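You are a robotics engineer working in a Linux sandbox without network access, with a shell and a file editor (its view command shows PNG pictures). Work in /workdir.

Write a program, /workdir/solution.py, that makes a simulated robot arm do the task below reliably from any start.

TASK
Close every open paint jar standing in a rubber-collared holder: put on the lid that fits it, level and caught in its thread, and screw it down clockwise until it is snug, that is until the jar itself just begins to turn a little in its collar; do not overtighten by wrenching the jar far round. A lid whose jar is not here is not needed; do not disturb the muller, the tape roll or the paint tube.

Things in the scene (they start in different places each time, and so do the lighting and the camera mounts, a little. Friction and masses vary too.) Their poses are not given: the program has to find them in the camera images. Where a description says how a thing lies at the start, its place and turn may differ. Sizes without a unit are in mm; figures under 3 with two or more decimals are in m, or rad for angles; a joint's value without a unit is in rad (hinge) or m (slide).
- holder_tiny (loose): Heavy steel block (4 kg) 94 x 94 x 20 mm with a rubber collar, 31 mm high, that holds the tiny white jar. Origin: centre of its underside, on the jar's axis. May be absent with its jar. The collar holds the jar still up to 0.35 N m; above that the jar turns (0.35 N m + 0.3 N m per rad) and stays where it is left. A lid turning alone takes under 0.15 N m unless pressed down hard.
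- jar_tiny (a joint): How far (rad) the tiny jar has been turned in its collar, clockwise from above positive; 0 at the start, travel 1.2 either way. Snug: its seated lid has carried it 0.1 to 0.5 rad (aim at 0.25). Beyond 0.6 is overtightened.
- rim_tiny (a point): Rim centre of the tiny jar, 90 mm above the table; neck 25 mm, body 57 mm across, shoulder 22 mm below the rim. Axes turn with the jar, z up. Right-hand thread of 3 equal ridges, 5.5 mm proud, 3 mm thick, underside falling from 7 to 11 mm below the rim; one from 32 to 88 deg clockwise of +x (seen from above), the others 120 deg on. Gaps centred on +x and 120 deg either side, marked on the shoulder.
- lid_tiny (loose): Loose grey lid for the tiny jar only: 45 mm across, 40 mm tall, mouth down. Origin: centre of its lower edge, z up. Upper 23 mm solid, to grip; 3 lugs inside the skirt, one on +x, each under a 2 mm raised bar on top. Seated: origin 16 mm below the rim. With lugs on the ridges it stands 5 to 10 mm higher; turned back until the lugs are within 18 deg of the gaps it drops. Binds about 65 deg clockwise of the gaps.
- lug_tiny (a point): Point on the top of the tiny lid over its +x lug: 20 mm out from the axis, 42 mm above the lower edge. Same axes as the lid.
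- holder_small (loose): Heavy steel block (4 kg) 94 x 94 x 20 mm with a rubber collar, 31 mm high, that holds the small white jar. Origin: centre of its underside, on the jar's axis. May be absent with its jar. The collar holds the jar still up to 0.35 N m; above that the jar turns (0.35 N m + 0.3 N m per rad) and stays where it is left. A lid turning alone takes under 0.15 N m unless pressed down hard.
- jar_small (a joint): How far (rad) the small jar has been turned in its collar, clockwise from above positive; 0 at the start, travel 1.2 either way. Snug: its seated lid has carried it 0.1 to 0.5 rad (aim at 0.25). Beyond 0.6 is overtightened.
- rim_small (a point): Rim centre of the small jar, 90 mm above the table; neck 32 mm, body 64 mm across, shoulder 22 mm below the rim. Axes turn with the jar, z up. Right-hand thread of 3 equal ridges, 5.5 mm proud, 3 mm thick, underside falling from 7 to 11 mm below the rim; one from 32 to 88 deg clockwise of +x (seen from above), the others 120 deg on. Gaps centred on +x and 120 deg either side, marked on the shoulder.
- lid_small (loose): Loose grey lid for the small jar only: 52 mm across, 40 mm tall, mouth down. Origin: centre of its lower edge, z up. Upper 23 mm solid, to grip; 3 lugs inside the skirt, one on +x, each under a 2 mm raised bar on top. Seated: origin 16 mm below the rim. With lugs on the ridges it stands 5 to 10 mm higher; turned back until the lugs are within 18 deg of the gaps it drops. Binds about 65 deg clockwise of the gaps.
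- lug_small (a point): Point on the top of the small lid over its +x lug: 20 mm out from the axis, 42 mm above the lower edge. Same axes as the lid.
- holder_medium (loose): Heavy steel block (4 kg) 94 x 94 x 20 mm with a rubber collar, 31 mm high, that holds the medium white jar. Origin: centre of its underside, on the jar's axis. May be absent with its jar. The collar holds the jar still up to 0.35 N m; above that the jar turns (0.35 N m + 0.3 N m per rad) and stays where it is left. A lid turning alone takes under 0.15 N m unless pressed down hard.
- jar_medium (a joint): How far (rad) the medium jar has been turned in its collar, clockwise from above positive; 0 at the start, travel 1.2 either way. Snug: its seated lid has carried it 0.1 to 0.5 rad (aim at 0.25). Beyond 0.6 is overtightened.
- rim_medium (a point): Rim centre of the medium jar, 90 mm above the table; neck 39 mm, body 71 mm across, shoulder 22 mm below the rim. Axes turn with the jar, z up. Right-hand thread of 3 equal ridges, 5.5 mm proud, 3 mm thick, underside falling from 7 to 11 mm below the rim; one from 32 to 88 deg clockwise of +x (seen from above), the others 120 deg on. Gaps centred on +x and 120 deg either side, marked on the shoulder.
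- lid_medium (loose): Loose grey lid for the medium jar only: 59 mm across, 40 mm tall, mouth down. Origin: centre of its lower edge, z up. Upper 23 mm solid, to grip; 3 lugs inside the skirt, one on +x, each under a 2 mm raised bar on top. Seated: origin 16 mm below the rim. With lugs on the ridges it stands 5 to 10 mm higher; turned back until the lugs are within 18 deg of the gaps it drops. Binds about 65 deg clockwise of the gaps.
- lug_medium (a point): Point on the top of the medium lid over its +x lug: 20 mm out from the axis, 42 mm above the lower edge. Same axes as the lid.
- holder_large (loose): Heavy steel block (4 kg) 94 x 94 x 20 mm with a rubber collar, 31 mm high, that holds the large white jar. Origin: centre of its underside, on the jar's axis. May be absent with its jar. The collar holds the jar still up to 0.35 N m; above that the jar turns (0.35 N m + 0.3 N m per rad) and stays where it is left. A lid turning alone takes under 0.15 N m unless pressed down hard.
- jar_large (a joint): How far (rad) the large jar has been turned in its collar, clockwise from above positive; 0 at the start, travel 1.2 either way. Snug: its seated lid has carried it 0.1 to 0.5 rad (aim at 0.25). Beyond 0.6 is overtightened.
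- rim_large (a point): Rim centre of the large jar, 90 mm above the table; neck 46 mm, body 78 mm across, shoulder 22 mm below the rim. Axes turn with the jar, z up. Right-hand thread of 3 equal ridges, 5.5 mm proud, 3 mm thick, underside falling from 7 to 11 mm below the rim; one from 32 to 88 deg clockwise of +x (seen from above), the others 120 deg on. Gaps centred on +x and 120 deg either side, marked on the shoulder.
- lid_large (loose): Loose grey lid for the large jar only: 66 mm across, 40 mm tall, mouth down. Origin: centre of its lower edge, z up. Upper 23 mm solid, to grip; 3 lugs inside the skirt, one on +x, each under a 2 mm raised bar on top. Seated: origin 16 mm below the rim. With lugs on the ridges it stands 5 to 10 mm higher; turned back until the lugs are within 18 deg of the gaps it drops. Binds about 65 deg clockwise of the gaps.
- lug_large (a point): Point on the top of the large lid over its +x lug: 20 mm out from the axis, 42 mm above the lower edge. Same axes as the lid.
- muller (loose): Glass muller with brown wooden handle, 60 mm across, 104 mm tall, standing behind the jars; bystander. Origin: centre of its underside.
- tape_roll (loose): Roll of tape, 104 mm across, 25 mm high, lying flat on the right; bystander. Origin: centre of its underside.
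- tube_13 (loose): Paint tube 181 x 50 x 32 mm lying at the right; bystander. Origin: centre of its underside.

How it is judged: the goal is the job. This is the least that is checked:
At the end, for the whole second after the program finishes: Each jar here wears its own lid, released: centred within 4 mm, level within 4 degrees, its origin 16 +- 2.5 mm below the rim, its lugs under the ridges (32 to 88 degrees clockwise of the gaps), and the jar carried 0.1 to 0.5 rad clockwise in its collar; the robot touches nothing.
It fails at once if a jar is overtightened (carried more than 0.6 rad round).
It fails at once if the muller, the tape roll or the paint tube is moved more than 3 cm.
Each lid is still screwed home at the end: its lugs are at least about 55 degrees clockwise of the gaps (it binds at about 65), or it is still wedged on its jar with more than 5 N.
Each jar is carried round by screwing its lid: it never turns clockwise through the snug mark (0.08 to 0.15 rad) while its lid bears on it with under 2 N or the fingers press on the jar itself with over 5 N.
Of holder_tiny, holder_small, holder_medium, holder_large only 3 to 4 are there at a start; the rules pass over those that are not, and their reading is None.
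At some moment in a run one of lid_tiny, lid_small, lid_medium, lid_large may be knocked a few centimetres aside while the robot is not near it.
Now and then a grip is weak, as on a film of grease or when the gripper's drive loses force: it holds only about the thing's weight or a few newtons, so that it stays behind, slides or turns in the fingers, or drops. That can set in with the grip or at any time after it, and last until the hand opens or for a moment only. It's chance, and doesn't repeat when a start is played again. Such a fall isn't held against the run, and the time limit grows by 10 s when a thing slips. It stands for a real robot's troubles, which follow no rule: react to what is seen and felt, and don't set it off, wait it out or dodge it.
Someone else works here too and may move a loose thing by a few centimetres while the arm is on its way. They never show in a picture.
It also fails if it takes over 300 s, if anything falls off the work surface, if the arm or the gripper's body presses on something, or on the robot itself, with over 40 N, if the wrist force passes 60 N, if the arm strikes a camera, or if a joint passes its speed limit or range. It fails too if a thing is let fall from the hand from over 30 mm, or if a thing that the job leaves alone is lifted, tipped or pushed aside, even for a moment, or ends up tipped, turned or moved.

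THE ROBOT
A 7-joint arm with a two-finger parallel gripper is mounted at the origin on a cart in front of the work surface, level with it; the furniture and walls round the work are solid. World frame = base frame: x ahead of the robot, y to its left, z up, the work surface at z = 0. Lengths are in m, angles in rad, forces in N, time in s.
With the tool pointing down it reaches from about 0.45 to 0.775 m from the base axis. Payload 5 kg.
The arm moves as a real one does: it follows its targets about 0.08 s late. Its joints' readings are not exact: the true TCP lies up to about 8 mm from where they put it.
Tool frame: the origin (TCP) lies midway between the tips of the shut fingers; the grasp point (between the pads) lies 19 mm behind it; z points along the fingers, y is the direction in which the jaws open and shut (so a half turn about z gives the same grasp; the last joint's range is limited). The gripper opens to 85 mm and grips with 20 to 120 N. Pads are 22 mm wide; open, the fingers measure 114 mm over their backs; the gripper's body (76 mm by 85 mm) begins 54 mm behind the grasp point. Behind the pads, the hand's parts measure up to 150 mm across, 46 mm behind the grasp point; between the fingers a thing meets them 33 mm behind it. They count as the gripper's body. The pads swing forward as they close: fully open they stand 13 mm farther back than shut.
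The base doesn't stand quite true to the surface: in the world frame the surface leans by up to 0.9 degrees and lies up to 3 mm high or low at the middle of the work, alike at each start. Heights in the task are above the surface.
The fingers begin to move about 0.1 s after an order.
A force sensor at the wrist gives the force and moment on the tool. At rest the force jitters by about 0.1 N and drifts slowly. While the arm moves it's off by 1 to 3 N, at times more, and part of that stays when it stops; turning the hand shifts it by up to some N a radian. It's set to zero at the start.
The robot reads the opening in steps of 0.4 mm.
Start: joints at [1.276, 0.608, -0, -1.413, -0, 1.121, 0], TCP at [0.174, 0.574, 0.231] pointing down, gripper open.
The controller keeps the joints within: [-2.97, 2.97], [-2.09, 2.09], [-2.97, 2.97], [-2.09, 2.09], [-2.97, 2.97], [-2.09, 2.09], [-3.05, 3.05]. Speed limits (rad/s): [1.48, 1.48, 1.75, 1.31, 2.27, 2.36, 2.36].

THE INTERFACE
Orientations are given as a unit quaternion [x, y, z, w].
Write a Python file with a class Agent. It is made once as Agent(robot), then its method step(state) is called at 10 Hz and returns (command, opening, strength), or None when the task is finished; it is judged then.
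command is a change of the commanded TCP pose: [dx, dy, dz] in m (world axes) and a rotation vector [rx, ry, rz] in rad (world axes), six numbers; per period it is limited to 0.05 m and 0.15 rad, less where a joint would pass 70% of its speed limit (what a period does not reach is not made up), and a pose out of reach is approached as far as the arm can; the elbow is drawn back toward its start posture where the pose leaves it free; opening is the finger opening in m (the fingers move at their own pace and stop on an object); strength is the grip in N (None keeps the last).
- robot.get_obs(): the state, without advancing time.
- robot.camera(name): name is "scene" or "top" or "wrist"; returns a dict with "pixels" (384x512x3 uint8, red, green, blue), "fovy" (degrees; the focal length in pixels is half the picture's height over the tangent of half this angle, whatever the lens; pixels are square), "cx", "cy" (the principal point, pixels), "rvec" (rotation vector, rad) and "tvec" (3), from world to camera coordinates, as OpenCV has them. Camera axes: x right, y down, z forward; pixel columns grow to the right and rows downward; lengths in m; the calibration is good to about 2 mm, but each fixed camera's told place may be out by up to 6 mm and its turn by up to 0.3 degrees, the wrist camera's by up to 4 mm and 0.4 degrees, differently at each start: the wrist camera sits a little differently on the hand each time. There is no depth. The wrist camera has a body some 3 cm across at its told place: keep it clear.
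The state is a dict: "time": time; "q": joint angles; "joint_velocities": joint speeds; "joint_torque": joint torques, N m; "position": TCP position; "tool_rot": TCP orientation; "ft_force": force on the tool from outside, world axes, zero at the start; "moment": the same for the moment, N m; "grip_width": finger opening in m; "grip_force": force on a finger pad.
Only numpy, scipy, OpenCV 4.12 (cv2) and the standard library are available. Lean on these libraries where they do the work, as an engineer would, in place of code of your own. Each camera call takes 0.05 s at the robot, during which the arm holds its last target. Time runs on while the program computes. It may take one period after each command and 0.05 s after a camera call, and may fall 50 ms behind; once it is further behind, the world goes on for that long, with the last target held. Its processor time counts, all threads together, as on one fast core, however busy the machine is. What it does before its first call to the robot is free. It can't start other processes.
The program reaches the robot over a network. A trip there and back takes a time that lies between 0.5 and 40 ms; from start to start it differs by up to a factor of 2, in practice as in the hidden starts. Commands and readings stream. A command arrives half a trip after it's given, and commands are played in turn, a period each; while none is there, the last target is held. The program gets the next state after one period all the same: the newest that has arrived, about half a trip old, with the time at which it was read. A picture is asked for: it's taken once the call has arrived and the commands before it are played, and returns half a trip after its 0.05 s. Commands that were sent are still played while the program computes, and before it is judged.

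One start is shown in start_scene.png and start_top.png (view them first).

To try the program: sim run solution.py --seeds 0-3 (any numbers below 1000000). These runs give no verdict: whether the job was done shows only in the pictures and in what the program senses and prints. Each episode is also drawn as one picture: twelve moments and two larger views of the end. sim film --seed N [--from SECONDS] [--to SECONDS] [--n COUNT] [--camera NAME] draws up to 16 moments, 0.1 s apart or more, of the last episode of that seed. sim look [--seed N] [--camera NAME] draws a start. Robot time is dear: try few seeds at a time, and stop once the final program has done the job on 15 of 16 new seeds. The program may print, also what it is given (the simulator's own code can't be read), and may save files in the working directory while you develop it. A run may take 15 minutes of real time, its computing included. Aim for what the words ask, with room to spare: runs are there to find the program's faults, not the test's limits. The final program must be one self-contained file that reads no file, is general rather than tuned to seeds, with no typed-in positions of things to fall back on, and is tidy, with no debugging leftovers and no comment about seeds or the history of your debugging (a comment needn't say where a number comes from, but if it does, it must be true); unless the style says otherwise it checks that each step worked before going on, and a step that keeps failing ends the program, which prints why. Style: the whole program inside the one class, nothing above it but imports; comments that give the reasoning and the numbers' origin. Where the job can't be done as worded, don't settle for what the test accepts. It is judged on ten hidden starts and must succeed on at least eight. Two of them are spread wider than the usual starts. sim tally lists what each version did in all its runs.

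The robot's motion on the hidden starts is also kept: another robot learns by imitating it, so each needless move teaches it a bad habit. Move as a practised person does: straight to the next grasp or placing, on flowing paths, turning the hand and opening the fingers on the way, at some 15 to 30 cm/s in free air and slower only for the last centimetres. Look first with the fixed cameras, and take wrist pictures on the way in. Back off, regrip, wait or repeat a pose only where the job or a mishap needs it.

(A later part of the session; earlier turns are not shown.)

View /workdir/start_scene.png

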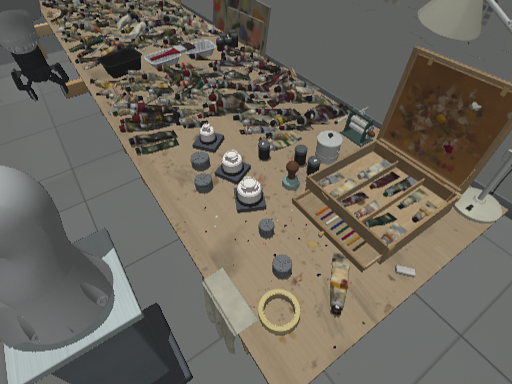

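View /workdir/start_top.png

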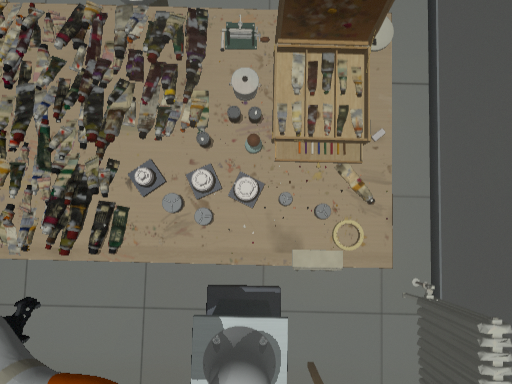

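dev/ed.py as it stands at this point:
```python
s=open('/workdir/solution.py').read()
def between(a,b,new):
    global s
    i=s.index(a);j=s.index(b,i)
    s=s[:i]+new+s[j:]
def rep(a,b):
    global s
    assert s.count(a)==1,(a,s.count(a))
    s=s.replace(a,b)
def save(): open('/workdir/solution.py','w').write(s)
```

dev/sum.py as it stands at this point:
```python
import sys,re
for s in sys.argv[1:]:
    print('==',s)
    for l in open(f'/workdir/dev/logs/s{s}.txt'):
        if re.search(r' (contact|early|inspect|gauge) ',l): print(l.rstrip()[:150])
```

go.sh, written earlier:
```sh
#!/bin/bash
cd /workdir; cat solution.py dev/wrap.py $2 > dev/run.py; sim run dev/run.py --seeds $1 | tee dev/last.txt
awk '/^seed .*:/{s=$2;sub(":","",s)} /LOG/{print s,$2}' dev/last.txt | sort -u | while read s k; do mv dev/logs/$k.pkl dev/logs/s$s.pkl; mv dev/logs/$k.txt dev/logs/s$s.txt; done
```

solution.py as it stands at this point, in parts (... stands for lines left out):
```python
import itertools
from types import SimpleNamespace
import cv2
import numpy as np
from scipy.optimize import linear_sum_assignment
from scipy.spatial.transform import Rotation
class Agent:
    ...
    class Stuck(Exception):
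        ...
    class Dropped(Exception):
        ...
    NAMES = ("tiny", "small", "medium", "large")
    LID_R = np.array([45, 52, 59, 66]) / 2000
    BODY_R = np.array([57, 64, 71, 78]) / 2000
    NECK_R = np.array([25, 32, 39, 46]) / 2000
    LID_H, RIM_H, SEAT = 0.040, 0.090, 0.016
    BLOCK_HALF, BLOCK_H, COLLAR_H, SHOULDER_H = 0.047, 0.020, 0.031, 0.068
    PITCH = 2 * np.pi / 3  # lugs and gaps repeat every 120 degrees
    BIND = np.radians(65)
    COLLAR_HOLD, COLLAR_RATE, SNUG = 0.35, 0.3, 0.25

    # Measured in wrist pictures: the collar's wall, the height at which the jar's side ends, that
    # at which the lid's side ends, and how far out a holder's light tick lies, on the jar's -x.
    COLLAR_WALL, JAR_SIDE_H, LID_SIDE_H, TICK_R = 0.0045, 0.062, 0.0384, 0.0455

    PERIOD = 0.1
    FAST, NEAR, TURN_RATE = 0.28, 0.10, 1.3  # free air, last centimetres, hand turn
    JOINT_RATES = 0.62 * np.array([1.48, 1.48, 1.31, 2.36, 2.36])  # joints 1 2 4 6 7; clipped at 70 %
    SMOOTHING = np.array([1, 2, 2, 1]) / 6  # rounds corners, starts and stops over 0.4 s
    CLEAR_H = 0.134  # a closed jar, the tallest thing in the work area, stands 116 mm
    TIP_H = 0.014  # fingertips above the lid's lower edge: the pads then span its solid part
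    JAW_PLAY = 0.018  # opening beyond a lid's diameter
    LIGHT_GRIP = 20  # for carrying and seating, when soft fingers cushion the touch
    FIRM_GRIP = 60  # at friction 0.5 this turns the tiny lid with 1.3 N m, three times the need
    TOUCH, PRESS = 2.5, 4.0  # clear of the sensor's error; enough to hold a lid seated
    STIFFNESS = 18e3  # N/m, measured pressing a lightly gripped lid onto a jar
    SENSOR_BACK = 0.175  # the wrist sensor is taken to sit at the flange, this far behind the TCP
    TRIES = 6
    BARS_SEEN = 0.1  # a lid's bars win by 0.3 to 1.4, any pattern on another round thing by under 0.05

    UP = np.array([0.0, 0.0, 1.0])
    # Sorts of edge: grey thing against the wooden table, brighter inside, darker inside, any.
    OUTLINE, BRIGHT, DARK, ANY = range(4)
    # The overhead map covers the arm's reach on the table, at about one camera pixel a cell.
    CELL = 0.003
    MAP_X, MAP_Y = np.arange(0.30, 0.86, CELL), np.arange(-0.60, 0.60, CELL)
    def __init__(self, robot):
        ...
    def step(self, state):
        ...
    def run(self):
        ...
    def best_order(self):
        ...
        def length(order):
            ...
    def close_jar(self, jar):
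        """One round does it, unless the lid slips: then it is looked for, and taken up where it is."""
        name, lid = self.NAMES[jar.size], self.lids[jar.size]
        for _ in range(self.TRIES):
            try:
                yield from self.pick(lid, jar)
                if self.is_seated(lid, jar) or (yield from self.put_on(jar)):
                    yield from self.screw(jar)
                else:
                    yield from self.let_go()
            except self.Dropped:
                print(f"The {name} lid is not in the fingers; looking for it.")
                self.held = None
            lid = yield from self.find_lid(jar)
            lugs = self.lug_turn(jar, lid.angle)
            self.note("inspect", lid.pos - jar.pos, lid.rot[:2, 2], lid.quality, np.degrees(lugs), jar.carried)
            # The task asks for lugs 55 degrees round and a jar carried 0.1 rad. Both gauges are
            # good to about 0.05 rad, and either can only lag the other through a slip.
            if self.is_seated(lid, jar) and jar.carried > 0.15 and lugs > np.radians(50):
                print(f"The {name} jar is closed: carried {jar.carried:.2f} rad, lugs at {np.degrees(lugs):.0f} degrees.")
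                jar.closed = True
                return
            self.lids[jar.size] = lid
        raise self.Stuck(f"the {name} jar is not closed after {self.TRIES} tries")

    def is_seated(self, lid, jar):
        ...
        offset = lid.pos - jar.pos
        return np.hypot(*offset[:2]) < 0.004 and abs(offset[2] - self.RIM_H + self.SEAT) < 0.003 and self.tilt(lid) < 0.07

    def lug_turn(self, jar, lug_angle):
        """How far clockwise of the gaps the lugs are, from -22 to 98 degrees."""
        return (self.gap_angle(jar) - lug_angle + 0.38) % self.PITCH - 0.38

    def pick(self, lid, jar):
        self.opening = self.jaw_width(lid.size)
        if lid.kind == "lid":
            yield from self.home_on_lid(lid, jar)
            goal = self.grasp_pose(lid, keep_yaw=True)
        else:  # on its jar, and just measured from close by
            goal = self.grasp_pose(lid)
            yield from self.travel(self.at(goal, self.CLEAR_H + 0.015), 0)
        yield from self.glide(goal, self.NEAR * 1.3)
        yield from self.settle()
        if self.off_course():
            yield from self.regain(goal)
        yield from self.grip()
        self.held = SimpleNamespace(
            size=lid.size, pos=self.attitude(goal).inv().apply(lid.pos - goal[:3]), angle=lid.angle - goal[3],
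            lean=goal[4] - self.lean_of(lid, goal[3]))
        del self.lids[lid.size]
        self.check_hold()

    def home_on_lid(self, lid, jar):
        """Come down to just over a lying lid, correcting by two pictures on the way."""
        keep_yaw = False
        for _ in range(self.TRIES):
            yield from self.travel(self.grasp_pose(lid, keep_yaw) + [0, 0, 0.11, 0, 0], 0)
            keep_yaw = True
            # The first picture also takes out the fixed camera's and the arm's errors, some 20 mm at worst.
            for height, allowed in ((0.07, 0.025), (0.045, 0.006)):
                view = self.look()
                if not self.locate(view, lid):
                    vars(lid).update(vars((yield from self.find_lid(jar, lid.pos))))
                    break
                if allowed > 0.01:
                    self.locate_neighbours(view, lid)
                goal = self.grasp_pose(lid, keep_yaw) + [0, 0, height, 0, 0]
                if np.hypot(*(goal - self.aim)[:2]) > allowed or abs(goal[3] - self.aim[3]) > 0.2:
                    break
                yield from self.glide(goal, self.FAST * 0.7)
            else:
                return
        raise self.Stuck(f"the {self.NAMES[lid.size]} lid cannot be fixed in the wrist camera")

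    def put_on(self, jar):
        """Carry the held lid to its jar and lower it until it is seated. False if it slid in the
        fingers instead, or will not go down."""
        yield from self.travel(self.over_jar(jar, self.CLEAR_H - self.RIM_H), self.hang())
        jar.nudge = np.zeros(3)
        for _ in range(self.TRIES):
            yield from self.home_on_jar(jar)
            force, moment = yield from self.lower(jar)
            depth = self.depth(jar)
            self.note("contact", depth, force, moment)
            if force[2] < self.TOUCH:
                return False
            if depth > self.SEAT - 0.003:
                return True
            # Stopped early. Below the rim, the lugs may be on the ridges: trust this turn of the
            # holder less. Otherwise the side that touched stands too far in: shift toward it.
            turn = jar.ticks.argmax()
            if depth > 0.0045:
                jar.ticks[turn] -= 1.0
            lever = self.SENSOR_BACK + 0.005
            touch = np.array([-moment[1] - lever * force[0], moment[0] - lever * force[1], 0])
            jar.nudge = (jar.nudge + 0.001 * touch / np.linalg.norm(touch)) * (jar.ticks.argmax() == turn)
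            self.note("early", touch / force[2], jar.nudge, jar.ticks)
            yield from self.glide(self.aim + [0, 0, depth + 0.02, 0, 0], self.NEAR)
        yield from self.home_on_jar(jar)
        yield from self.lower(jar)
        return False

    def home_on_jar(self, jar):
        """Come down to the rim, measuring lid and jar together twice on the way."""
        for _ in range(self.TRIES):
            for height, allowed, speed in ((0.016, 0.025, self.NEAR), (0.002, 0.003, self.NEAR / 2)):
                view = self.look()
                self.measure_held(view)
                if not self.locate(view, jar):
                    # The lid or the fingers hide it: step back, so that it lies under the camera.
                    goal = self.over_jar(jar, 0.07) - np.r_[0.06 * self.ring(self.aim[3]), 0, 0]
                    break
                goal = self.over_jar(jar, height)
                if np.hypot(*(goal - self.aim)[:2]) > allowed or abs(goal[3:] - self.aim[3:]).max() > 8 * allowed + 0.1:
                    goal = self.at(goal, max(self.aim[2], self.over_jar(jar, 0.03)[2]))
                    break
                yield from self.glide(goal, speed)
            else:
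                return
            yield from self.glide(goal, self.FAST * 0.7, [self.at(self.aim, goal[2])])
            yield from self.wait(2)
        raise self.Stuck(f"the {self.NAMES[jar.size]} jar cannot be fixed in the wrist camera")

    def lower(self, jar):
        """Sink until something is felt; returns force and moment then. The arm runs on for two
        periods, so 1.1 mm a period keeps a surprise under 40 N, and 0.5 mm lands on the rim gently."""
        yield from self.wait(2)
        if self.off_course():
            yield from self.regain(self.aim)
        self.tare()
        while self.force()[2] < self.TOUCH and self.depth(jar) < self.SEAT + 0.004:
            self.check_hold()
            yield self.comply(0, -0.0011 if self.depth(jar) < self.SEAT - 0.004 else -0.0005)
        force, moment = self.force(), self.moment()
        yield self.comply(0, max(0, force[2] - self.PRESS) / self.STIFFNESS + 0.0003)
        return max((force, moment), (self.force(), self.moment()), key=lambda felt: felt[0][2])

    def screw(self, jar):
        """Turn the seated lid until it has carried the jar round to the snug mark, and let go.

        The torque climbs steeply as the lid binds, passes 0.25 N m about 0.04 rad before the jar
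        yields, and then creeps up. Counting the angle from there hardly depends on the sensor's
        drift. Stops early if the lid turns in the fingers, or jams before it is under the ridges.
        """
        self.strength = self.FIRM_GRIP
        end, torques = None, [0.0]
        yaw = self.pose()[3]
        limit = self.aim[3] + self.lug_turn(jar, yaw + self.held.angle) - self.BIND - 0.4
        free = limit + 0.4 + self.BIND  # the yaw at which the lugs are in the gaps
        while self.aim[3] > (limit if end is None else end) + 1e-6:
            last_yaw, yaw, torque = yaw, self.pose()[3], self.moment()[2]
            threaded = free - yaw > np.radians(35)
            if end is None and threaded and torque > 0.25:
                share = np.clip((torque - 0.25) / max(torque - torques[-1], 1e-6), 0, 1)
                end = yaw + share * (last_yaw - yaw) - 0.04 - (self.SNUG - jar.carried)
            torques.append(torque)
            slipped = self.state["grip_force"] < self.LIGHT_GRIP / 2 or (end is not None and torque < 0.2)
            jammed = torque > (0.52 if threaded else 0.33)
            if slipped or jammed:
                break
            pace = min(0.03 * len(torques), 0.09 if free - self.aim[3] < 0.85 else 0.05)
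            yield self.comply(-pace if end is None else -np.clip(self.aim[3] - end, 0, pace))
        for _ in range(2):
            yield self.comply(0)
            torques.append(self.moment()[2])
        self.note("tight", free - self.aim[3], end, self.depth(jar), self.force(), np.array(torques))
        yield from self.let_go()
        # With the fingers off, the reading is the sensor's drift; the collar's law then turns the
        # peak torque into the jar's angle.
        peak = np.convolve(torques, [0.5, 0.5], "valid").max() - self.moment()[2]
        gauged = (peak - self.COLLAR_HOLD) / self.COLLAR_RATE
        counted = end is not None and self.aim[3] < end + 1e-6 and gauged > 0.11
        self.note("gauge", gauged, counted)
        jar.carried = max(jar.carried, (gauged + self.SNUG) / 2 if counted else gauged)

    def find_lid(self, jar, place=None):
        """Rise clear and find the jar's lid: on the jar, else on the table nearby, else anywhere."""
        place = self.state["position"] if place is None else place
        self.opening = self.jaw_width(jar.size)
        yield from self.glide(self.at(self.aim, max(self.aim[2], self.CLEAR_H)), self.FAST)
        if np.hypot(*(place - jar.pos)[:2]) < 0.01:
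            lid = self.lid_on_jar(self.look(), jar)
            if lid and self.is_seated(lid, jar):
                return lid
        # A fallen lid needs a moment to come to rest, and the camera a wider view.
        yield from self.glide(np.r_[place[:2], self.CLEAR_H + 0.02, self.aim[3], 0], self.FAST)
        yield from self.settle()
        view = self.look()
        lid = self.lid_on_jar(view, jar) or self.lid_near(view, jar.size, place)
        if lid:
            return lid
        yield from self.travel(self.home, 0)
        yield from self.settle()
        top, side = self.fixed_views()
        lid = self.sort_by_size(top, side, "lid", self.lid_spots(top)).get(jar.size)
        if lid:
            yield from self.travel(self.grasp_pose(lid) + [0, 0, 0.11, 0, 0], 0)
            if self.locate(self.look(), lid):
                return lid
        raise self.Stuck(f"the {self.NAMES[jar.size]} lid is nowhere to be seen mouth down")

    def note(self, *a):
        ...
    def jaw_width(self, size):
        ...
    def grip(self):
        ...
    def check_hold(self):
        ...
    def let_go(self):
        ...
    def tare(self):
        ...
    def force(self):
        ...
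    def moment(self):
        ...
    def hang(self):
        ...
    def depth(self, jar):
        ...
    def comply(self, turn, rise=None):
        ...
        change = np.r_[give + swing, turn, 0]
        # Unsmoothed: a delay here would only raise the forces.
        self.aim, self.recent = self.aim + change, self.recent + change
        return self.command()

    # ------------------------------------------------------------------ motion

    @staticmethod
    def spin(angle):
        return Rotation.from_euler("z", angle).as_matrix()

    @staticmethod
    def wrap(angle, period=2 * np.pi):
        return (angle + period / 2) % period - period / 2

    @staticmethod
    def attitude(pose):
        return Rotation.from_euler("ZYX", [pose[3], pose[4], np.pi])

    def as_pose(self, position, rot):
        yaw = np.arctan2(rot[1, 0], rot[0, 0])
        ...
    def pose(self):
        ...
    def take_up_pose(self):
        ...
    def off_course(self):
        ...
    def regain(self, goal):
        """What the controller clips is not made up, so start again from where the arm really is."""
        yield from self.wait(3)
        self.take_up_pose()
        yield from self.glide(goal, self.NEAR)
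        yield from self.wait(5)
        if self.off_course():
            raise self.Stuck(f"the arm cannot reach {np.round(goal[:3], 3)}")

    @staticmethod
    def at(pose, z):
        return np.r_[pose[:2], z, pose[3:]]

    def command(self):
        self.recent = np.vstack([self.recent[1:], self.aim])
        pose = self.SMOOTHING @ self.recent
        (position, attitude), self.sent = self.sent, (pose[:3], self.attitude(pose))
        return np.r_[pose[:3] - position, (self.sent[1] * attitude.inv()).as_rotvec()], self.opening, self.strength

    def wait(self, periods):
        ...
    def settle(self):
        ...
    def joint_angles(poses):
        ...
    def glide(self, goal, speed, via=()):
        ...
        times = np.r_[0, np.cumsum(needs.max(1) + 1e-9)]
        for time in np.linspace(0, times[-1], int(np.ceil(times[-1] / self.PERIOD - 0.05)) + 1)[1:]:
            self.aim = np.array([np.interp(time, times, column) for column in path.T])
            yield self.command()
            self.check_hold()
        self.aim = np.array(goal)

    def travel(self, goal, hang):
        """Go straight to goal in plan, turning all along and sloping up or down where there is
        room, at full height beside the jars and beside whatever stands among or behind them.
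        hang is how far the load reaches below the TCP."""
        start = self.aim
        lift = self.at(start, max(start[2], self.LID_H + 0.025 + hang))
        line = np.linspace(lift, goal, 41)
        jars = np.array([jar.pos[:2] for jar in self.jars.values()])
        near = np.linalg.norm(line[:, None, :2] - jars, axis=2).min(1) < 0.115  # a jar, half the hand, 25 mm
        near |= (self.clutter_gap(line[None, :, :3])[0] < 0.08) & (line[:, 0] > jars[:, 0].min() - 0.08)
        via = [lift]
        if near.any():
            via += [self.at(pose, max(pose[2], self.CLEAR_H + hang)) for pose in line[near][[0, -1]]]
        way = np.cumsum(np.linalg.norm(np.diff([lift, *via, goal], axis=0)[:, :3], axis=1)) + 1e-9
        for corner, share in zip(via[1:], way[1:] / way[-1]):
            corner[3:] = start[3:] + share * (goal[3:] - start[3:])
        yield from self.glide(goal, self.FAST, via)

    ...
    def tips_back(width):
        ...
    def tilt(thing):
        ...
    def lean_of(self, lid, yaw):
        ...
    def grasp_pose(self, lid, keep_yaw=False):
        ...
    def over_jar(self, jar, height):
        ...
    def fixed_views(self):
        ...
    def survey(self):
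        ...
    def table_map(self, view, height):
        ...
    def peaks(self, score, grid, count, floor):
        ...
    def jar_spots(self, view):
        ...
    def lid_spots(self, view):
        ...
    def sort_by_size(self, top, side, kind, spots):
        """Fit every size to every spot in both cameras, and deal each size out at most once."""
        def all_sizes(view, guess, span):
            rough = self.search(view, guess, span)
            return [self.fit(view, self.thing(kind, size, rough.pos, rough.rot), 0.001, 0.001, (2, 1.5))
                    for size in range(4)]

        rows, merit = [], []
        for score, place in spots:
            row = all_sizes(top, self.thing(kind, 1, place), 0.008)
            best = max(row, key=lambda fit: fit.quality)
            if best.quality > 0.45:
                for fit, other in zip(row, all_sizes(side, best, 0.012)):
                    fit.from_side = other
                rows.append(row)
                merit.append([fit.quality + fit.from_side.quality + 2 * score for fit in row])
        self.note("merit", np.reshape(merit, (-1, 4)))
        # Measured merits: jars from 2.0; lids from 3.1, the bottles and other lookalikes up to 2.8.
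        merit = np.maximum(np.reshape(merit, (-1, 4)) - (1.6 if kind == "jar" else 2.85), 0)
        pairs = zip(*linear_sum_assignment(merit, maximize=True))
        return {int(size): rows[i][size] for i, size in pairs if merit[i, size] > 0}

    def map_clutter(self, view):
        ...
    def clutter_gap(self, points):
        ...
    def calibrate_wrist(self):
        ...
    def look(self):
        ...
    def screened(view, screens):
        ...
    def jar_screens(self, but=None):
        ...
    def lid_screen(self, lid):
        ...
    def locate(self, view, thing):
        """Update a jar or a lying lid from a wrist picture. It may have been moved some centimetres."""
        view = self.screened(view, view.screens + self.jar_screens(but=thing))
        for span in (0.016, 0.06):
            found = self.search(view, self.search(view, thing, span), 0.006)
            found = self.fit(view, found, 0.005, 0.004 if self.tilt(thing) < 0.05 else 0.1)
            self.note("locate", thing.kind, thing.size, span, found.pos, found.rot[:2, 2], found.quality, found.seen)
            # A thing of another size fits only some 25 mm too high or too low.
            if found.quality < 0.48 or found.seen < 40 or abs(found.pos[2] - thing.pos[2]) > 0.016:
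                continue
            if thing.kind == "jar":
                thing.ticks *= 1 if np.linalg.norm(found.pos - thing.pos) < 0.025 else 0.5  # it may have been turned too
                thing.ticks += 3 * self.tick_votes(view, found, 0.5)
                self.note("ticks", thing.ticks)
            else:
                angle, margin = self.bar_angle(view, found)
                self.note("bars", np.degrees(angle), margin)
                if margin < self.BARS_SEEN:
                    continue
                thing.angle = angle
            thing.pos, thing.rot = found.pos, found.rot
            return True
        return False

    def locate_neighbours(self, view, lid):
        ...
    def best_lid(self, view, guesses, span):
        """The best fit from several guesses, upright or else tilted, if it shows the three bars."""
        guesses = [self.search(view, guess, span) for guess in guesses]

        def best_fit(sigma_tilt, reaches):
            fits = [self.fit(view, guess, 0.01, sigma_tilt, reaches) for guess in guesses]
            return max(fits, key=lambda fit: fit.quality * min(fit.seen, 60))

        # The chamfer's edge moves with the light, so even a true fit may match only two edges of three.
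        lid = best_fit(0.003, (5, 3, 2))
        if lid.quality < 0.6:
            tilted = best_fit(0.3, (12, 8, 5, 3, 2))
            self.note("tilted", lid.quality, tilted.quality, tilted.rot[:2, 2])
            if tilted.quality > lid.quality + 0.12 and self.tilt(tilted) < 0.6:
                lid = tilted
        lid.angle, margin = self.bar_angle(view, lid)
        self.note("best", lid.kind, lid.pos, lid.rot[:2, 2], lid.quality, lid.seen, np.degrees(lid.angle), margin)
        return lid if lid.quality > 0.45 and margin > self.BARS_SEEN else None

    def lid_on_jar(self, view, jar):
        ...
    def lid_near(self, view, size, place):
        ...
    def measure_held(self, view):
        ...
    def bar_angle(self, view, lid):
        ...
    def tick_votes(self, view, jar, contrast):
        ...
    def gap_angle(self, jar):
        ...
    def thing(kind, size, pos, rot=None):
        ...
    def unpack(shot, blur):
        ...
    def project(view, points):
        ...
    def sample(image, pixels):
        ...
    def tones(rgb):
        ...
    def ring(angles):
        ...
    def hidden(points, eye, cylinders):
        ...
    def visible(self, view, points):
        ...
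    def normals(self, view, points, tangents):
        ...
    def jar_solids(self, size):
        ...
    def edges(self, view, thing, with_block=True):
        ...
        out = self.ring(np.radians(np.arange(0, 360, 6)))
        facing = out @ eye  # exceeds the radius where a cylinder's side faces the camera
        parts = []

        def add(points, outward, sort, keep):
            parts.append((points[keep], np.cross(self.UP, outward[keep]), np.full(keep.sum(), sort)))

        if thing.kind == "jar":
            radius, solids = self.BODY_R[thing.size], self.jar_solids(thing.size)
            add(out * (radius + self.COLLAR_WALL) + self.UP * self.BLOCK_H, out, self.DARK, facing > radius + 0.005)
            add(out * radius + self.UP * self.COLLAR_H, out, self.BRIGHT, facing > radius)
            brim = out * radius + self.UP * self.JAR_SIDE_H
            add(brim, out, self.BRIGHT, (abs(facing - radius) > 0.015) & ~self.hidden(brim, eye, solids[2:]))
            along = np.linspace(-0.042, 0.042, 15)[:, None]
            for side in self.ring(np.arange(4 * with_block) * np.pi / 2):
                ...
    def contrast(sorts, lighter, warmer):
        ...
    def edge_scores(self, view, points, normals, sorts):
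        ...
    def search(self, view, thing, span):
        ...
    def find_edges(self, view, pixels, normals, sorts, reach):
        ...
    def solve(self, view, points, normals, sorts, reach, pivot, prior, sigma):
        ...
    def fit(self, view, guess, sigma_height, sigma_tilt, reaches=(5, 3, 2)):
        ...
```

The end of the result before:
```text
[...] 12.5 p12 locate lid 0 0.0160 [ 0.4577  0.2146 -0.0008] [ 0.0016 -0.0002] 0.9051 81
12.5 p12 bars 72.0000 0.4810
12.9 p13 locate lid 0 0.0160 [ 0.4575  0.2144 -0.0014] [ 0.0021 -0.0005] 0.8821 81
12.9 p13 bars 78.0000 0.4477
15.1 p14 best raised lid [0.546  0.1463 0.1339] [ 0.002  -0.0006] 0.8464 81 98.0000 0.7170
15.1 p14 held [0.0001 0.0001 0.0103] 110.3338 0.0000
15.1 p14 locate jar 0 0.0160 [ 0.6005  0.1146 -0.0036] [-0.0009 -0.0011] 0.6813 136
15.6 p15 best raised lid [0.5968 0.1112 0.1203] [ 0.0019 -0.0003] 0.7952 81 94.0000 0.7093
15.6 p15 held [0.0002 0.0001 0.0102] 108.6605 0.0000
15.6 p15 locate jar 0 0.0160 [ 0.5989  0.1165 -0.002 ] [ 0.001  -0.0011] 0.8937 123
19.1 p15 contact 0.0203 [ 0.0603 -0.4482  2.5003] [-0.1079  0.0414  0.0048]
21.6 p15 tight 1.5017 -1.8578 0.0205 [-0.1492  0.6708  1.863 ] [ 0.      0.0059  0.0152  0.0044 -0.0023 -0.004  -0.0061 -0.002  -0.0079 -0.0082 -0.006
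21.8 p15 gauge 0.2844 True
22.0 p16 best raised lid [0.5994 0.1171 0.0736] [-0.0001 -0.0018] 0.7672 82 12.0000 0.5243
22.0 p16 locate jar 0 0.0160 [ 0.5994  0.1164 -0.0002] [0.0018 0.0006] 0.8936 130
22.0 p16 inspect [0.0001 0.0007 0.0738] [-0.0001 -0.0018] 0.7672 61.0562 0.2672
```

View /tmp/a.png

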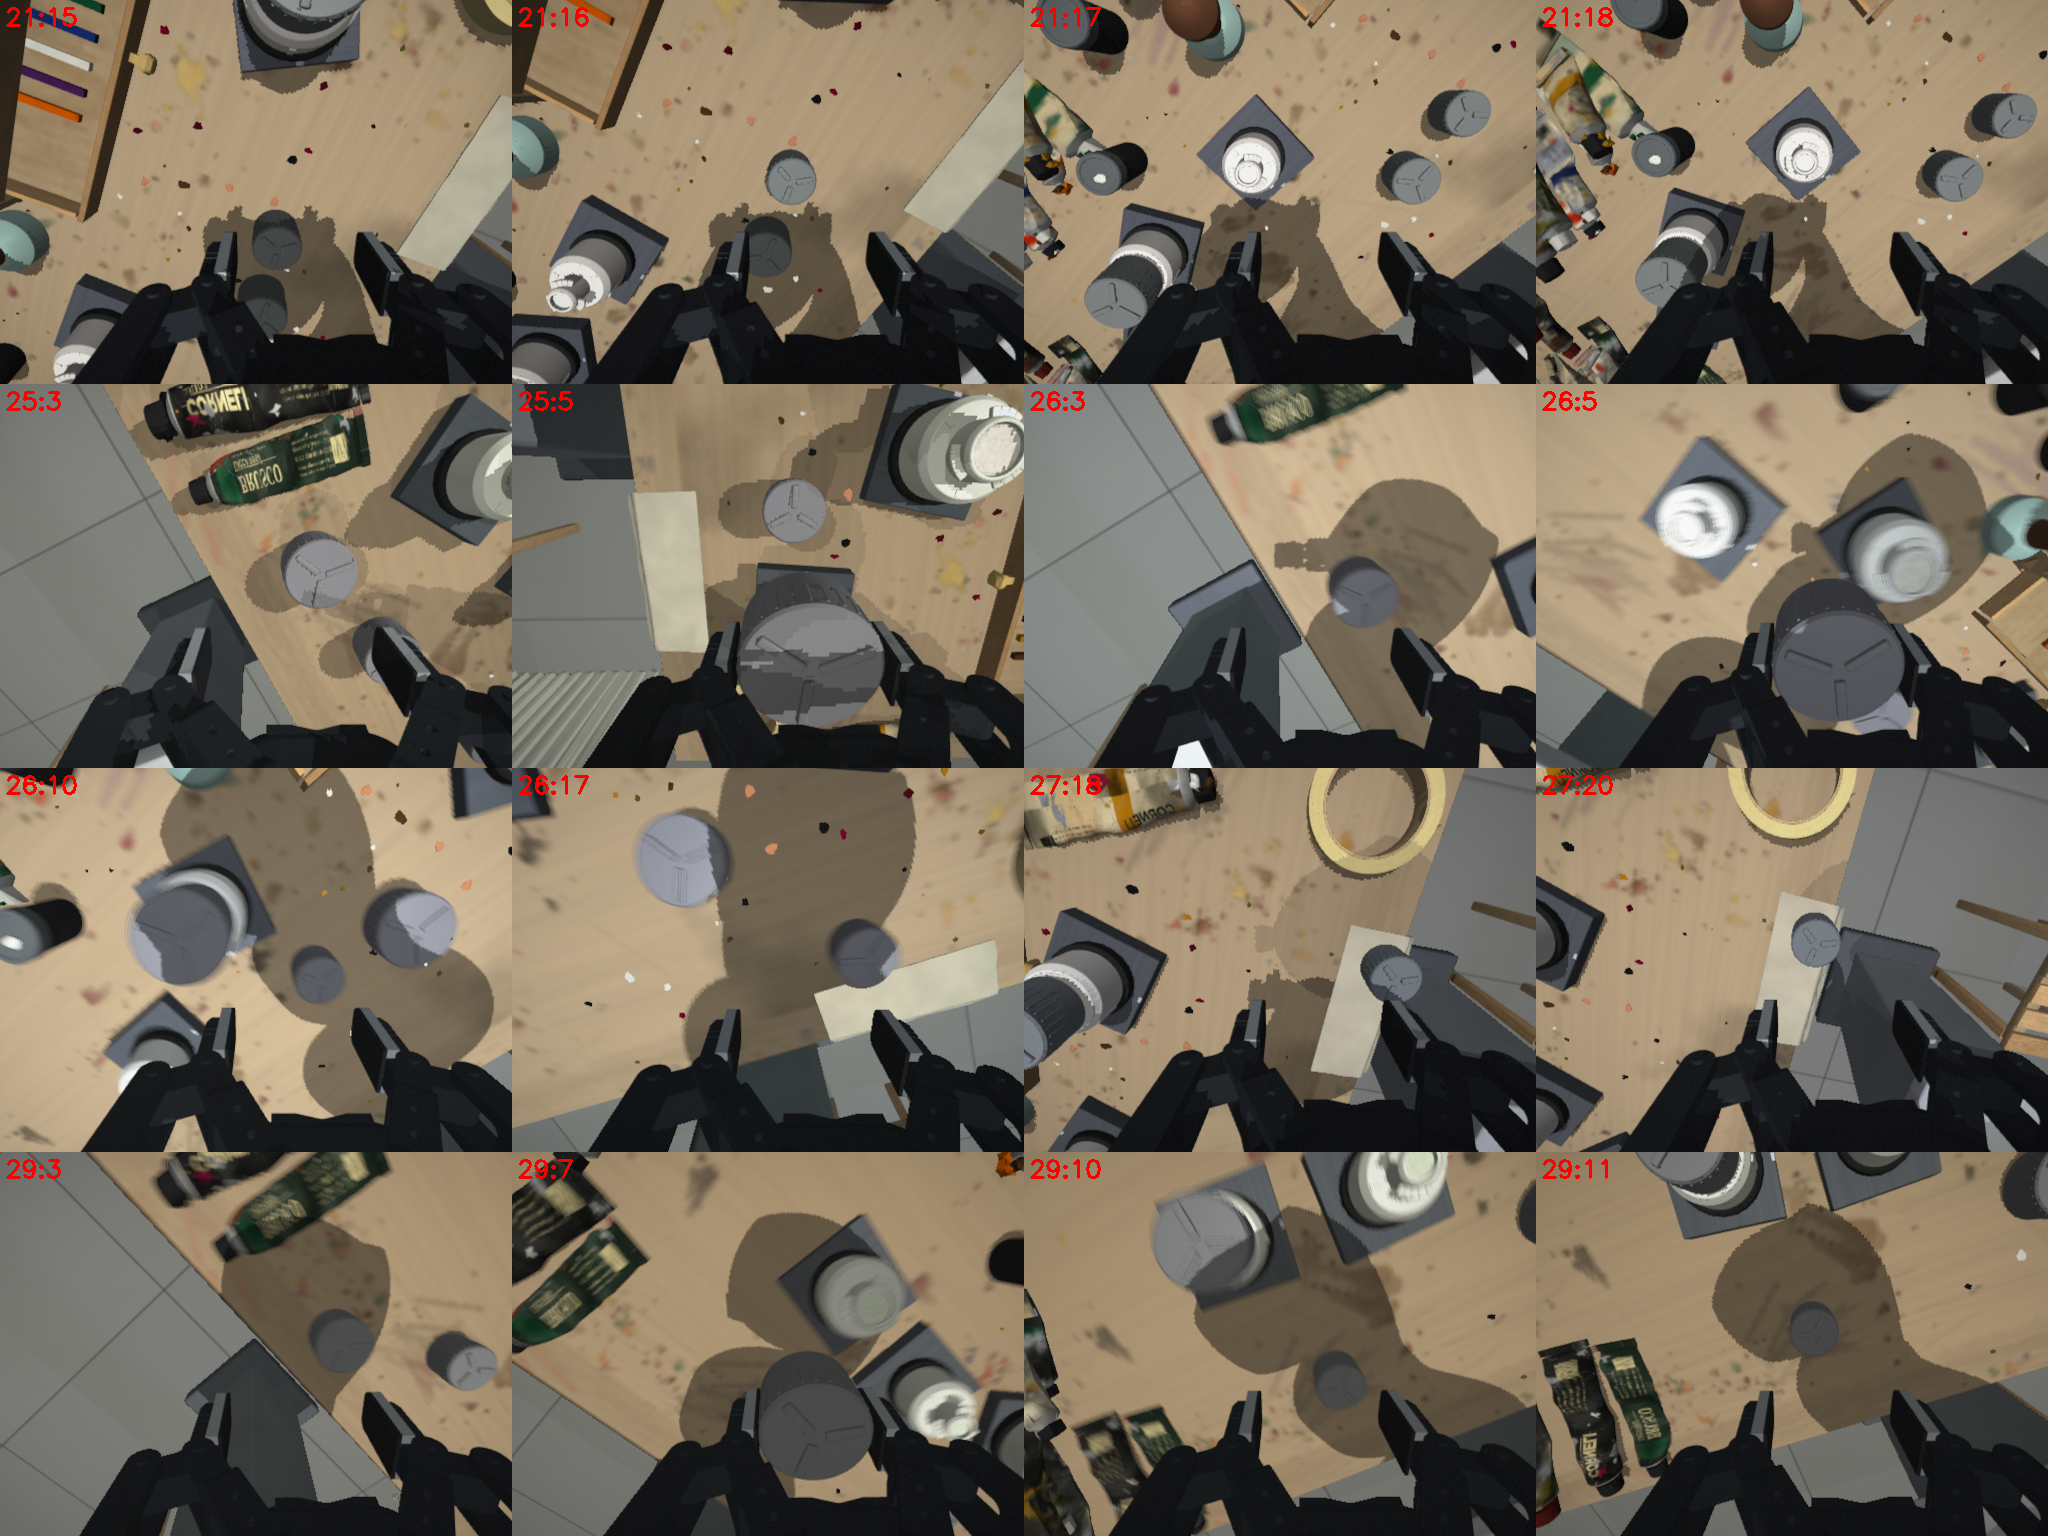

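```bash
cd /workdir/dev; cat > e2.py <<'E'
from ed import *
between("    def home_on_lid","    def put_on",'''    def home_on_lid(self, lid):
        """Come down to just over a lying lid, correcting by two pictures on the way."""
        for attempt in range(self.TRIES):
            goal = self.grasp_pose(lid, keep_yaw=attempt > 0)
            yield from self.travel(self.raised(goal, 0.125), 0)
            # The first correction is made well above the lids; the second must fit the jaws' play.
            for height, allowed in ((0.086, 0.06), (0.05, 0.006)):
                yield from self.sink(self.raised(goal, height), self.NEAR)
                view = self.look()
                if not self.locate(view, lid):
                    vars(lid).update(vars((yield from self.find_lid(lid.size, lid.pos))))
                    break
                if height > 0.05:
                    self.locate_neighbours(view, lid)
                goal = self.grasp_pose(lid, keep_yaw=True)
                if np.hypot(*(goal - self.aim)[:2]) > allowed or abs(goal[3] - self.aim[3]) > 0.2:
                    break
            else:
                return
        raise self.Stuck(f"the {self.NAMES[lid.size]} lid cannot be fixed in the wrist camera")

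''')
rep("self.home_on_lid(lid, jar)","self.home_on_lid(lid)")
rep("self.pick(lid, jar)","self.pick(lid)")
rep("def pick(self, lid, jar):","def pick(self, lid):")
rep("self.glide(goal, self.NEAR * 1.3)","self.glide(goal, self.NEAR)")
rep("0.28, 0.10, 1.3","0.28, 0.13, 1.3")
rep("self.glide(self.aim + [0, 0, depth + 0.02, 0, 0], self.NEAR)","self.glide(self.raised(self.aim, depth + 0.028), self.NEAR)")
rep("if depth > self.SEAT - 0.003:","if depth > self.SEAT - 0.0033:  # on the ridges it stops at least 5 mm short")
between("    def home_on_jar","    def lower",'''    def home_on_jar(self, jar):
        """Come down to the rim, measuring lid and jar together twice on the way."""
        for _ in range(self.TRIES):
            for height, allowed in ((0.028, np.inf), (0.008, 0.003)):
                yield from self.sink(self.over_jar(jar, height), self.NEAR / 2)
                if not self.measure_both(jar):
                    # The lid or the fingers hide the jar: step back, so that it lies under the camera.
                    above = self.over_jar(jar, 0.07)
                    yield from self.glide(above - np.r_[0.07 * self.ring(above[3]), 0, 0], self.FAST, [above])
                    yield from self.settle()
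                    self.measure_both(jar)
                    break
                goal = self.over_jar(jar, 0.002)
                if np.hypot(*(goal - self.aim)[:2]) > allowed or abs(goal - self.aim)[3:].max() > 50 * allowed:
                    break
            else:
                yield from self.glide(goal, self.NEAR / 4)
                return
        raise self.Stuck(f"the {self.NAMES[jar.size]} jar cannot be fixed in the wrist camera")

    def measure_both(self, jar):
        view = self.look()
        self.measure_held(view)
        return self.locate(view, jar)

''')
rep("about 0.04 rad before","about 0.07 rad before")
rep("(last_yaw - yaw) - 0.04 - (self.SNUG - jar.carried)","(last_yaw - yaw) - 0.07 - (self.SNUG - jar.carried)")
between("    def find_lid","        yield from self.travel(self.home, 0)",'''    def check_lid(self, jar):
        """Rise from the lid that has been let go or lost, and see where it is."""
        place = self.state["position"]
        self.opening = self.jaw_width(jar.size)
        yield from self.glide(self.at(self.aim, max(self.aim[2], self.CLEAR_H)), self.FAST)
        if np.hypot(*(place - jar.pos)[:2]) < 0.01:
            lid = self.lid_on_jar(self.look(), jar)
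            if lid and self.is_seated(lid, jar):
                return lid
        return (yield from self.find_lid(jar.size, place))

    def find_lid(self, size, place):
        """Find a lid near place, on its jar or on the table, or else anywhere by the fixed cameras."""
        # A fallen lid needs a moment to come to rest, and the camera a wider view.
        yield from self.travel(np.r_[place[:2], self.CLEAR_H + 0.02, self.aim[3], 0], 0)
        yield from self.settle()
        view, jar = self.look(), self.jars[size]
        lid = self.lid_near(view, size, place)
        if not lid and np.hypot(*(place - jar.pos)[:2]) < 0.05:
            lid = self.lid_on_jar(view, jar)
        if lid:
            return lid
''')
between("        lid = self.sort_by_size(top, side, \"lid\", self.lid_spots(top)).get","    def note",'''        lid = self.sort_by_size(top, side, "lid", self.lid_spots(top)).get(size)
        if lid:
            yield from self.travel(self.raised(self.grasp_pose(lid), self.CLEAR_H), 0)
            yield from self.settle()
            lid = self.lid_near(self.look(), size, lid.pos)
        if not lid:
            raise self.Stuck(f"the {self.NAMES[size]} lid is nowhere to be seen mouth down within reach")
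        return lid

''')
rep("lid = yield from self.find_lid(jar)","lid = yield from self.check_lid(jar)")
rep('''    def command(self):''','''    @staticmethod
    def raised(pose, height):
        return pose + [0, 0, height, 0, 0]

    def command(self):''')
rep('''    def travel(self''','''    def sink(self, goal, speed):
        """Line up first, then go straight down: a picture taken moving sideways is smeared."""
        yield from self.glide(self.at(goal, max(goal[2], self.aim[2] - speed * self.PERIOD)), 1.5 * self.NEAR)
        yield from self.glide(goal, speed)

    def travel(self''')
between("            # A thing of another size","            thing.pos, thing.rot = found.pos",'''            # A thing of another size fits only some 25 mm too high or too low.
            if found.quality < 0.48 or found.seen < 40 or abs(found.pos[2] - thing.pos[2]) > 0.013:
                continue
            moved = np.linalg.norm(found.pos - thing.pos) > 0.025  # and so perhaps turned too
            if thing.kind == "jar":
                thing.ticks = thing.ticks * (0.5 if moved else 1) + 3 * self.tick_votes(view, found, 0.5)
                self.note("ticks", thing.ticks)
            else:
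                thing.angle, margin = self.bar_angle(view, found)
                self.note("bars", np.degrees(thing.angle), margin)
''')
rep("            moved = np.linalg.norm(found.pos - thing.pos) > 0.025  # and so perhaps turned too\n            if thing.kind == \"jar\":\n","            if thing.kind == \"jar\":\n                moved = np.linalg.norm(found.pos - thing.pos) > 0.025  # and so perhaps turned too\n")
rep("    BARS_SEEN = 0.1  # a lid's bars win by 0.3 to 1.4, any pattern on another round thing by under 0.05\n","")
rep("        return lid if lid.quality > 0.45 and margin > self.BARS_SEEN else None","        # In a sharp picture the bars win by 0.45 or more; an open jar's ridges have reached 0.26.\n        return lid if lid.quality > 0.45 and margin > 0.3 else None")
rep('''        # Measured merits: jars from 2.0; lids from 3.1, the bottles and other lookalikes up to 2.8.
        merit = np.maximum(np.reshape(merit, (-1, 4)) - (1.6 if kind == "jar" else 2.85), 0)''','''        # Measured merits: jars from 2.0, lids from 3.1. A bottle's top reaches 2.8, so a true lid
        # outbids it; the floor leaves room for one that stands among the clutter.
        merit = np.maximum(np.reshape(merit, (-1, 4)) - (1.5 if kind == "jar" else 2.3), 0)''')
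save()
E
python3 e2.py; cat > injC.py <<'E'
_W=Agent
class Agent(_W):
    # jar 1: leaned grasp; jar 2: let go askew on the jar; jar 3: dropped in mid-carry
    def close_jar(s,jar):
        s.k=getattr(s,'k',0)+1; s.fired=False; s.jar=jar; s.n=0
        yield from super().close_jar(jar)
    def grasp_pose(s,lid,keep_yaw=False):
        p=super().grasp_pose(lid,keep_yaw)
        if s.k==1 and lid.kind=='lid': p[4]+=0.08
        return p
    def over_jar(s,jar,h):
        p=super().over_jar(jar,h)
        if s.k==2 and not s.fired: p[:2]+=[0.003,0.003]; p[3]+=0.5
        return p
    def command(s):
        if s.held and not s.fired:
            s.n+=1
            near=np.hypot(*(s.state['position']-s.jar.pos)[:2])<0.01
            if (s.k==2 and near and s.depth(s.jar)>-0.002) or (s.k==3 and s.n==8):
                s.fired=True; s.gap=4
        if getattr(s,'gap',0)>0:
            s.gap-=1; c=super().command(); return c[0],2*s.LID_R[s.jar.size]+0.006,c[2]
        return super().command()
E
./go.sh 26 dev/injC.py; python3 sum.py 26;  ./go.sh 29 dev/injC.py; python3 sum.py 29
```

```text
seed 26: ran (44.16 s, 0.3 s of it while the program computed)
  peaks (forces smoothed over 0.04 s; joint_speed as a share of its limit): {'wrist_N': 17.25, 'joint_speed': 0.61}
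  printed:
    LOG 6be3c527
    The medium jar is closed: carried 0.36 rad, lugs at 68 degrees.
    The tiny lid is not in the fingers; looking for it.
    The tiny jar is closed: carried 0.24 rad, lugs at 69 degrees.
    The small lid is not in the fingers; looking for it.
    The small jar is closed: carried 0.26 rad, lugs at 64 degrees.
    Closed 3 jars.
    LOG 6be3c527
seed 26 drawn, picture: /workdir/pics/film_42_26.png
1 run
== 26
8.5 p6 contact 0.0149 [-2.3603 -0.1181 10.9947] [-0.1614  0.6506 -0.0353]
11.0 p6 gauge 0.1063 False
11.6 p8 inspect [ 0.0002 -0.0003  0.0742] [ 0.0008 -0.0005] 0.8972 74.2762 0.1063
14.0 p8 gauge 0.4606 True
14.2 p9 inspect [ 0.0005 -0.0004  0.0741] [ 0.0012 -0.0006] 0.7494 67.9114 0.3553
20.6 p15 inspect [0.0025 0.0012 0.0833] [0.0906 0.2854] 0.9181 89.6692 0.0000
25.8 p17 contact 0.0150 [-1.8975 -0.3405 11.0797] [-0.1035  0.5228 -0.0068]
28.5 p17 gauge 0.2361 True
28.7 p18 inspect [ 0.0005 -0.0005  0.0742] [ 0.0014 -0.0007] 0.7151 69.2555 0.2431
33.6 p21 inspect [-0.0831  0.0178  0.0025] [ 0.0001 -0.0002] 0.8890 9.0972 0.0000
39.8 p25 contact 0.0149 [-2.8429  1.4217 11.6762] [ 0.2309  0.6092 -0.0054]
42.3 p25 gauge 0.2762 True
42.5 p26 inspect [-0.0008  0.0001  0.074 ] [ 0.0002 -0.0017] 0.7816 63.5863 0.2631
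seed 29: ran (26.51 s, 0.29 s of it while the program computed)
  peaks (forces smoothed over 0.04 s; joint_speed as a share of its limit): {'wrist_N': 17.36, 'joint_speed': 0.61}
  printed:
    LOG 5255c123
    The small jar is closed: carried 0.38 rad, lugs at 76 degrees.
    The tiny lid is not in the fingers; looking for it.
    Stopped: the tiny lid is nowhere to be seen mouth down within reach
    LOG 5255c123
seed 29 drawn, picture: /workdir/pics/film_43_29.png
1 run
== 29
7.7 p6 contact 0.0151 [-1.6113 -0.4664  7.7709] [-0.1999  0.3987 -0.0127]
10.3 p6 gauge 0.0520 False
10.5 p7 inspect [ 0.     -0.0001  0.074 ] [ 0.0013 -0.0012] 0.7824 80.3524 0.0520
13.2 p7 gauge 0.5127 True
13.4 p8 inspect [ 0.0003 -0.0003  0.0744] [ 0.0016 -0.0006] 0.8092 75.5212 0.3814
```

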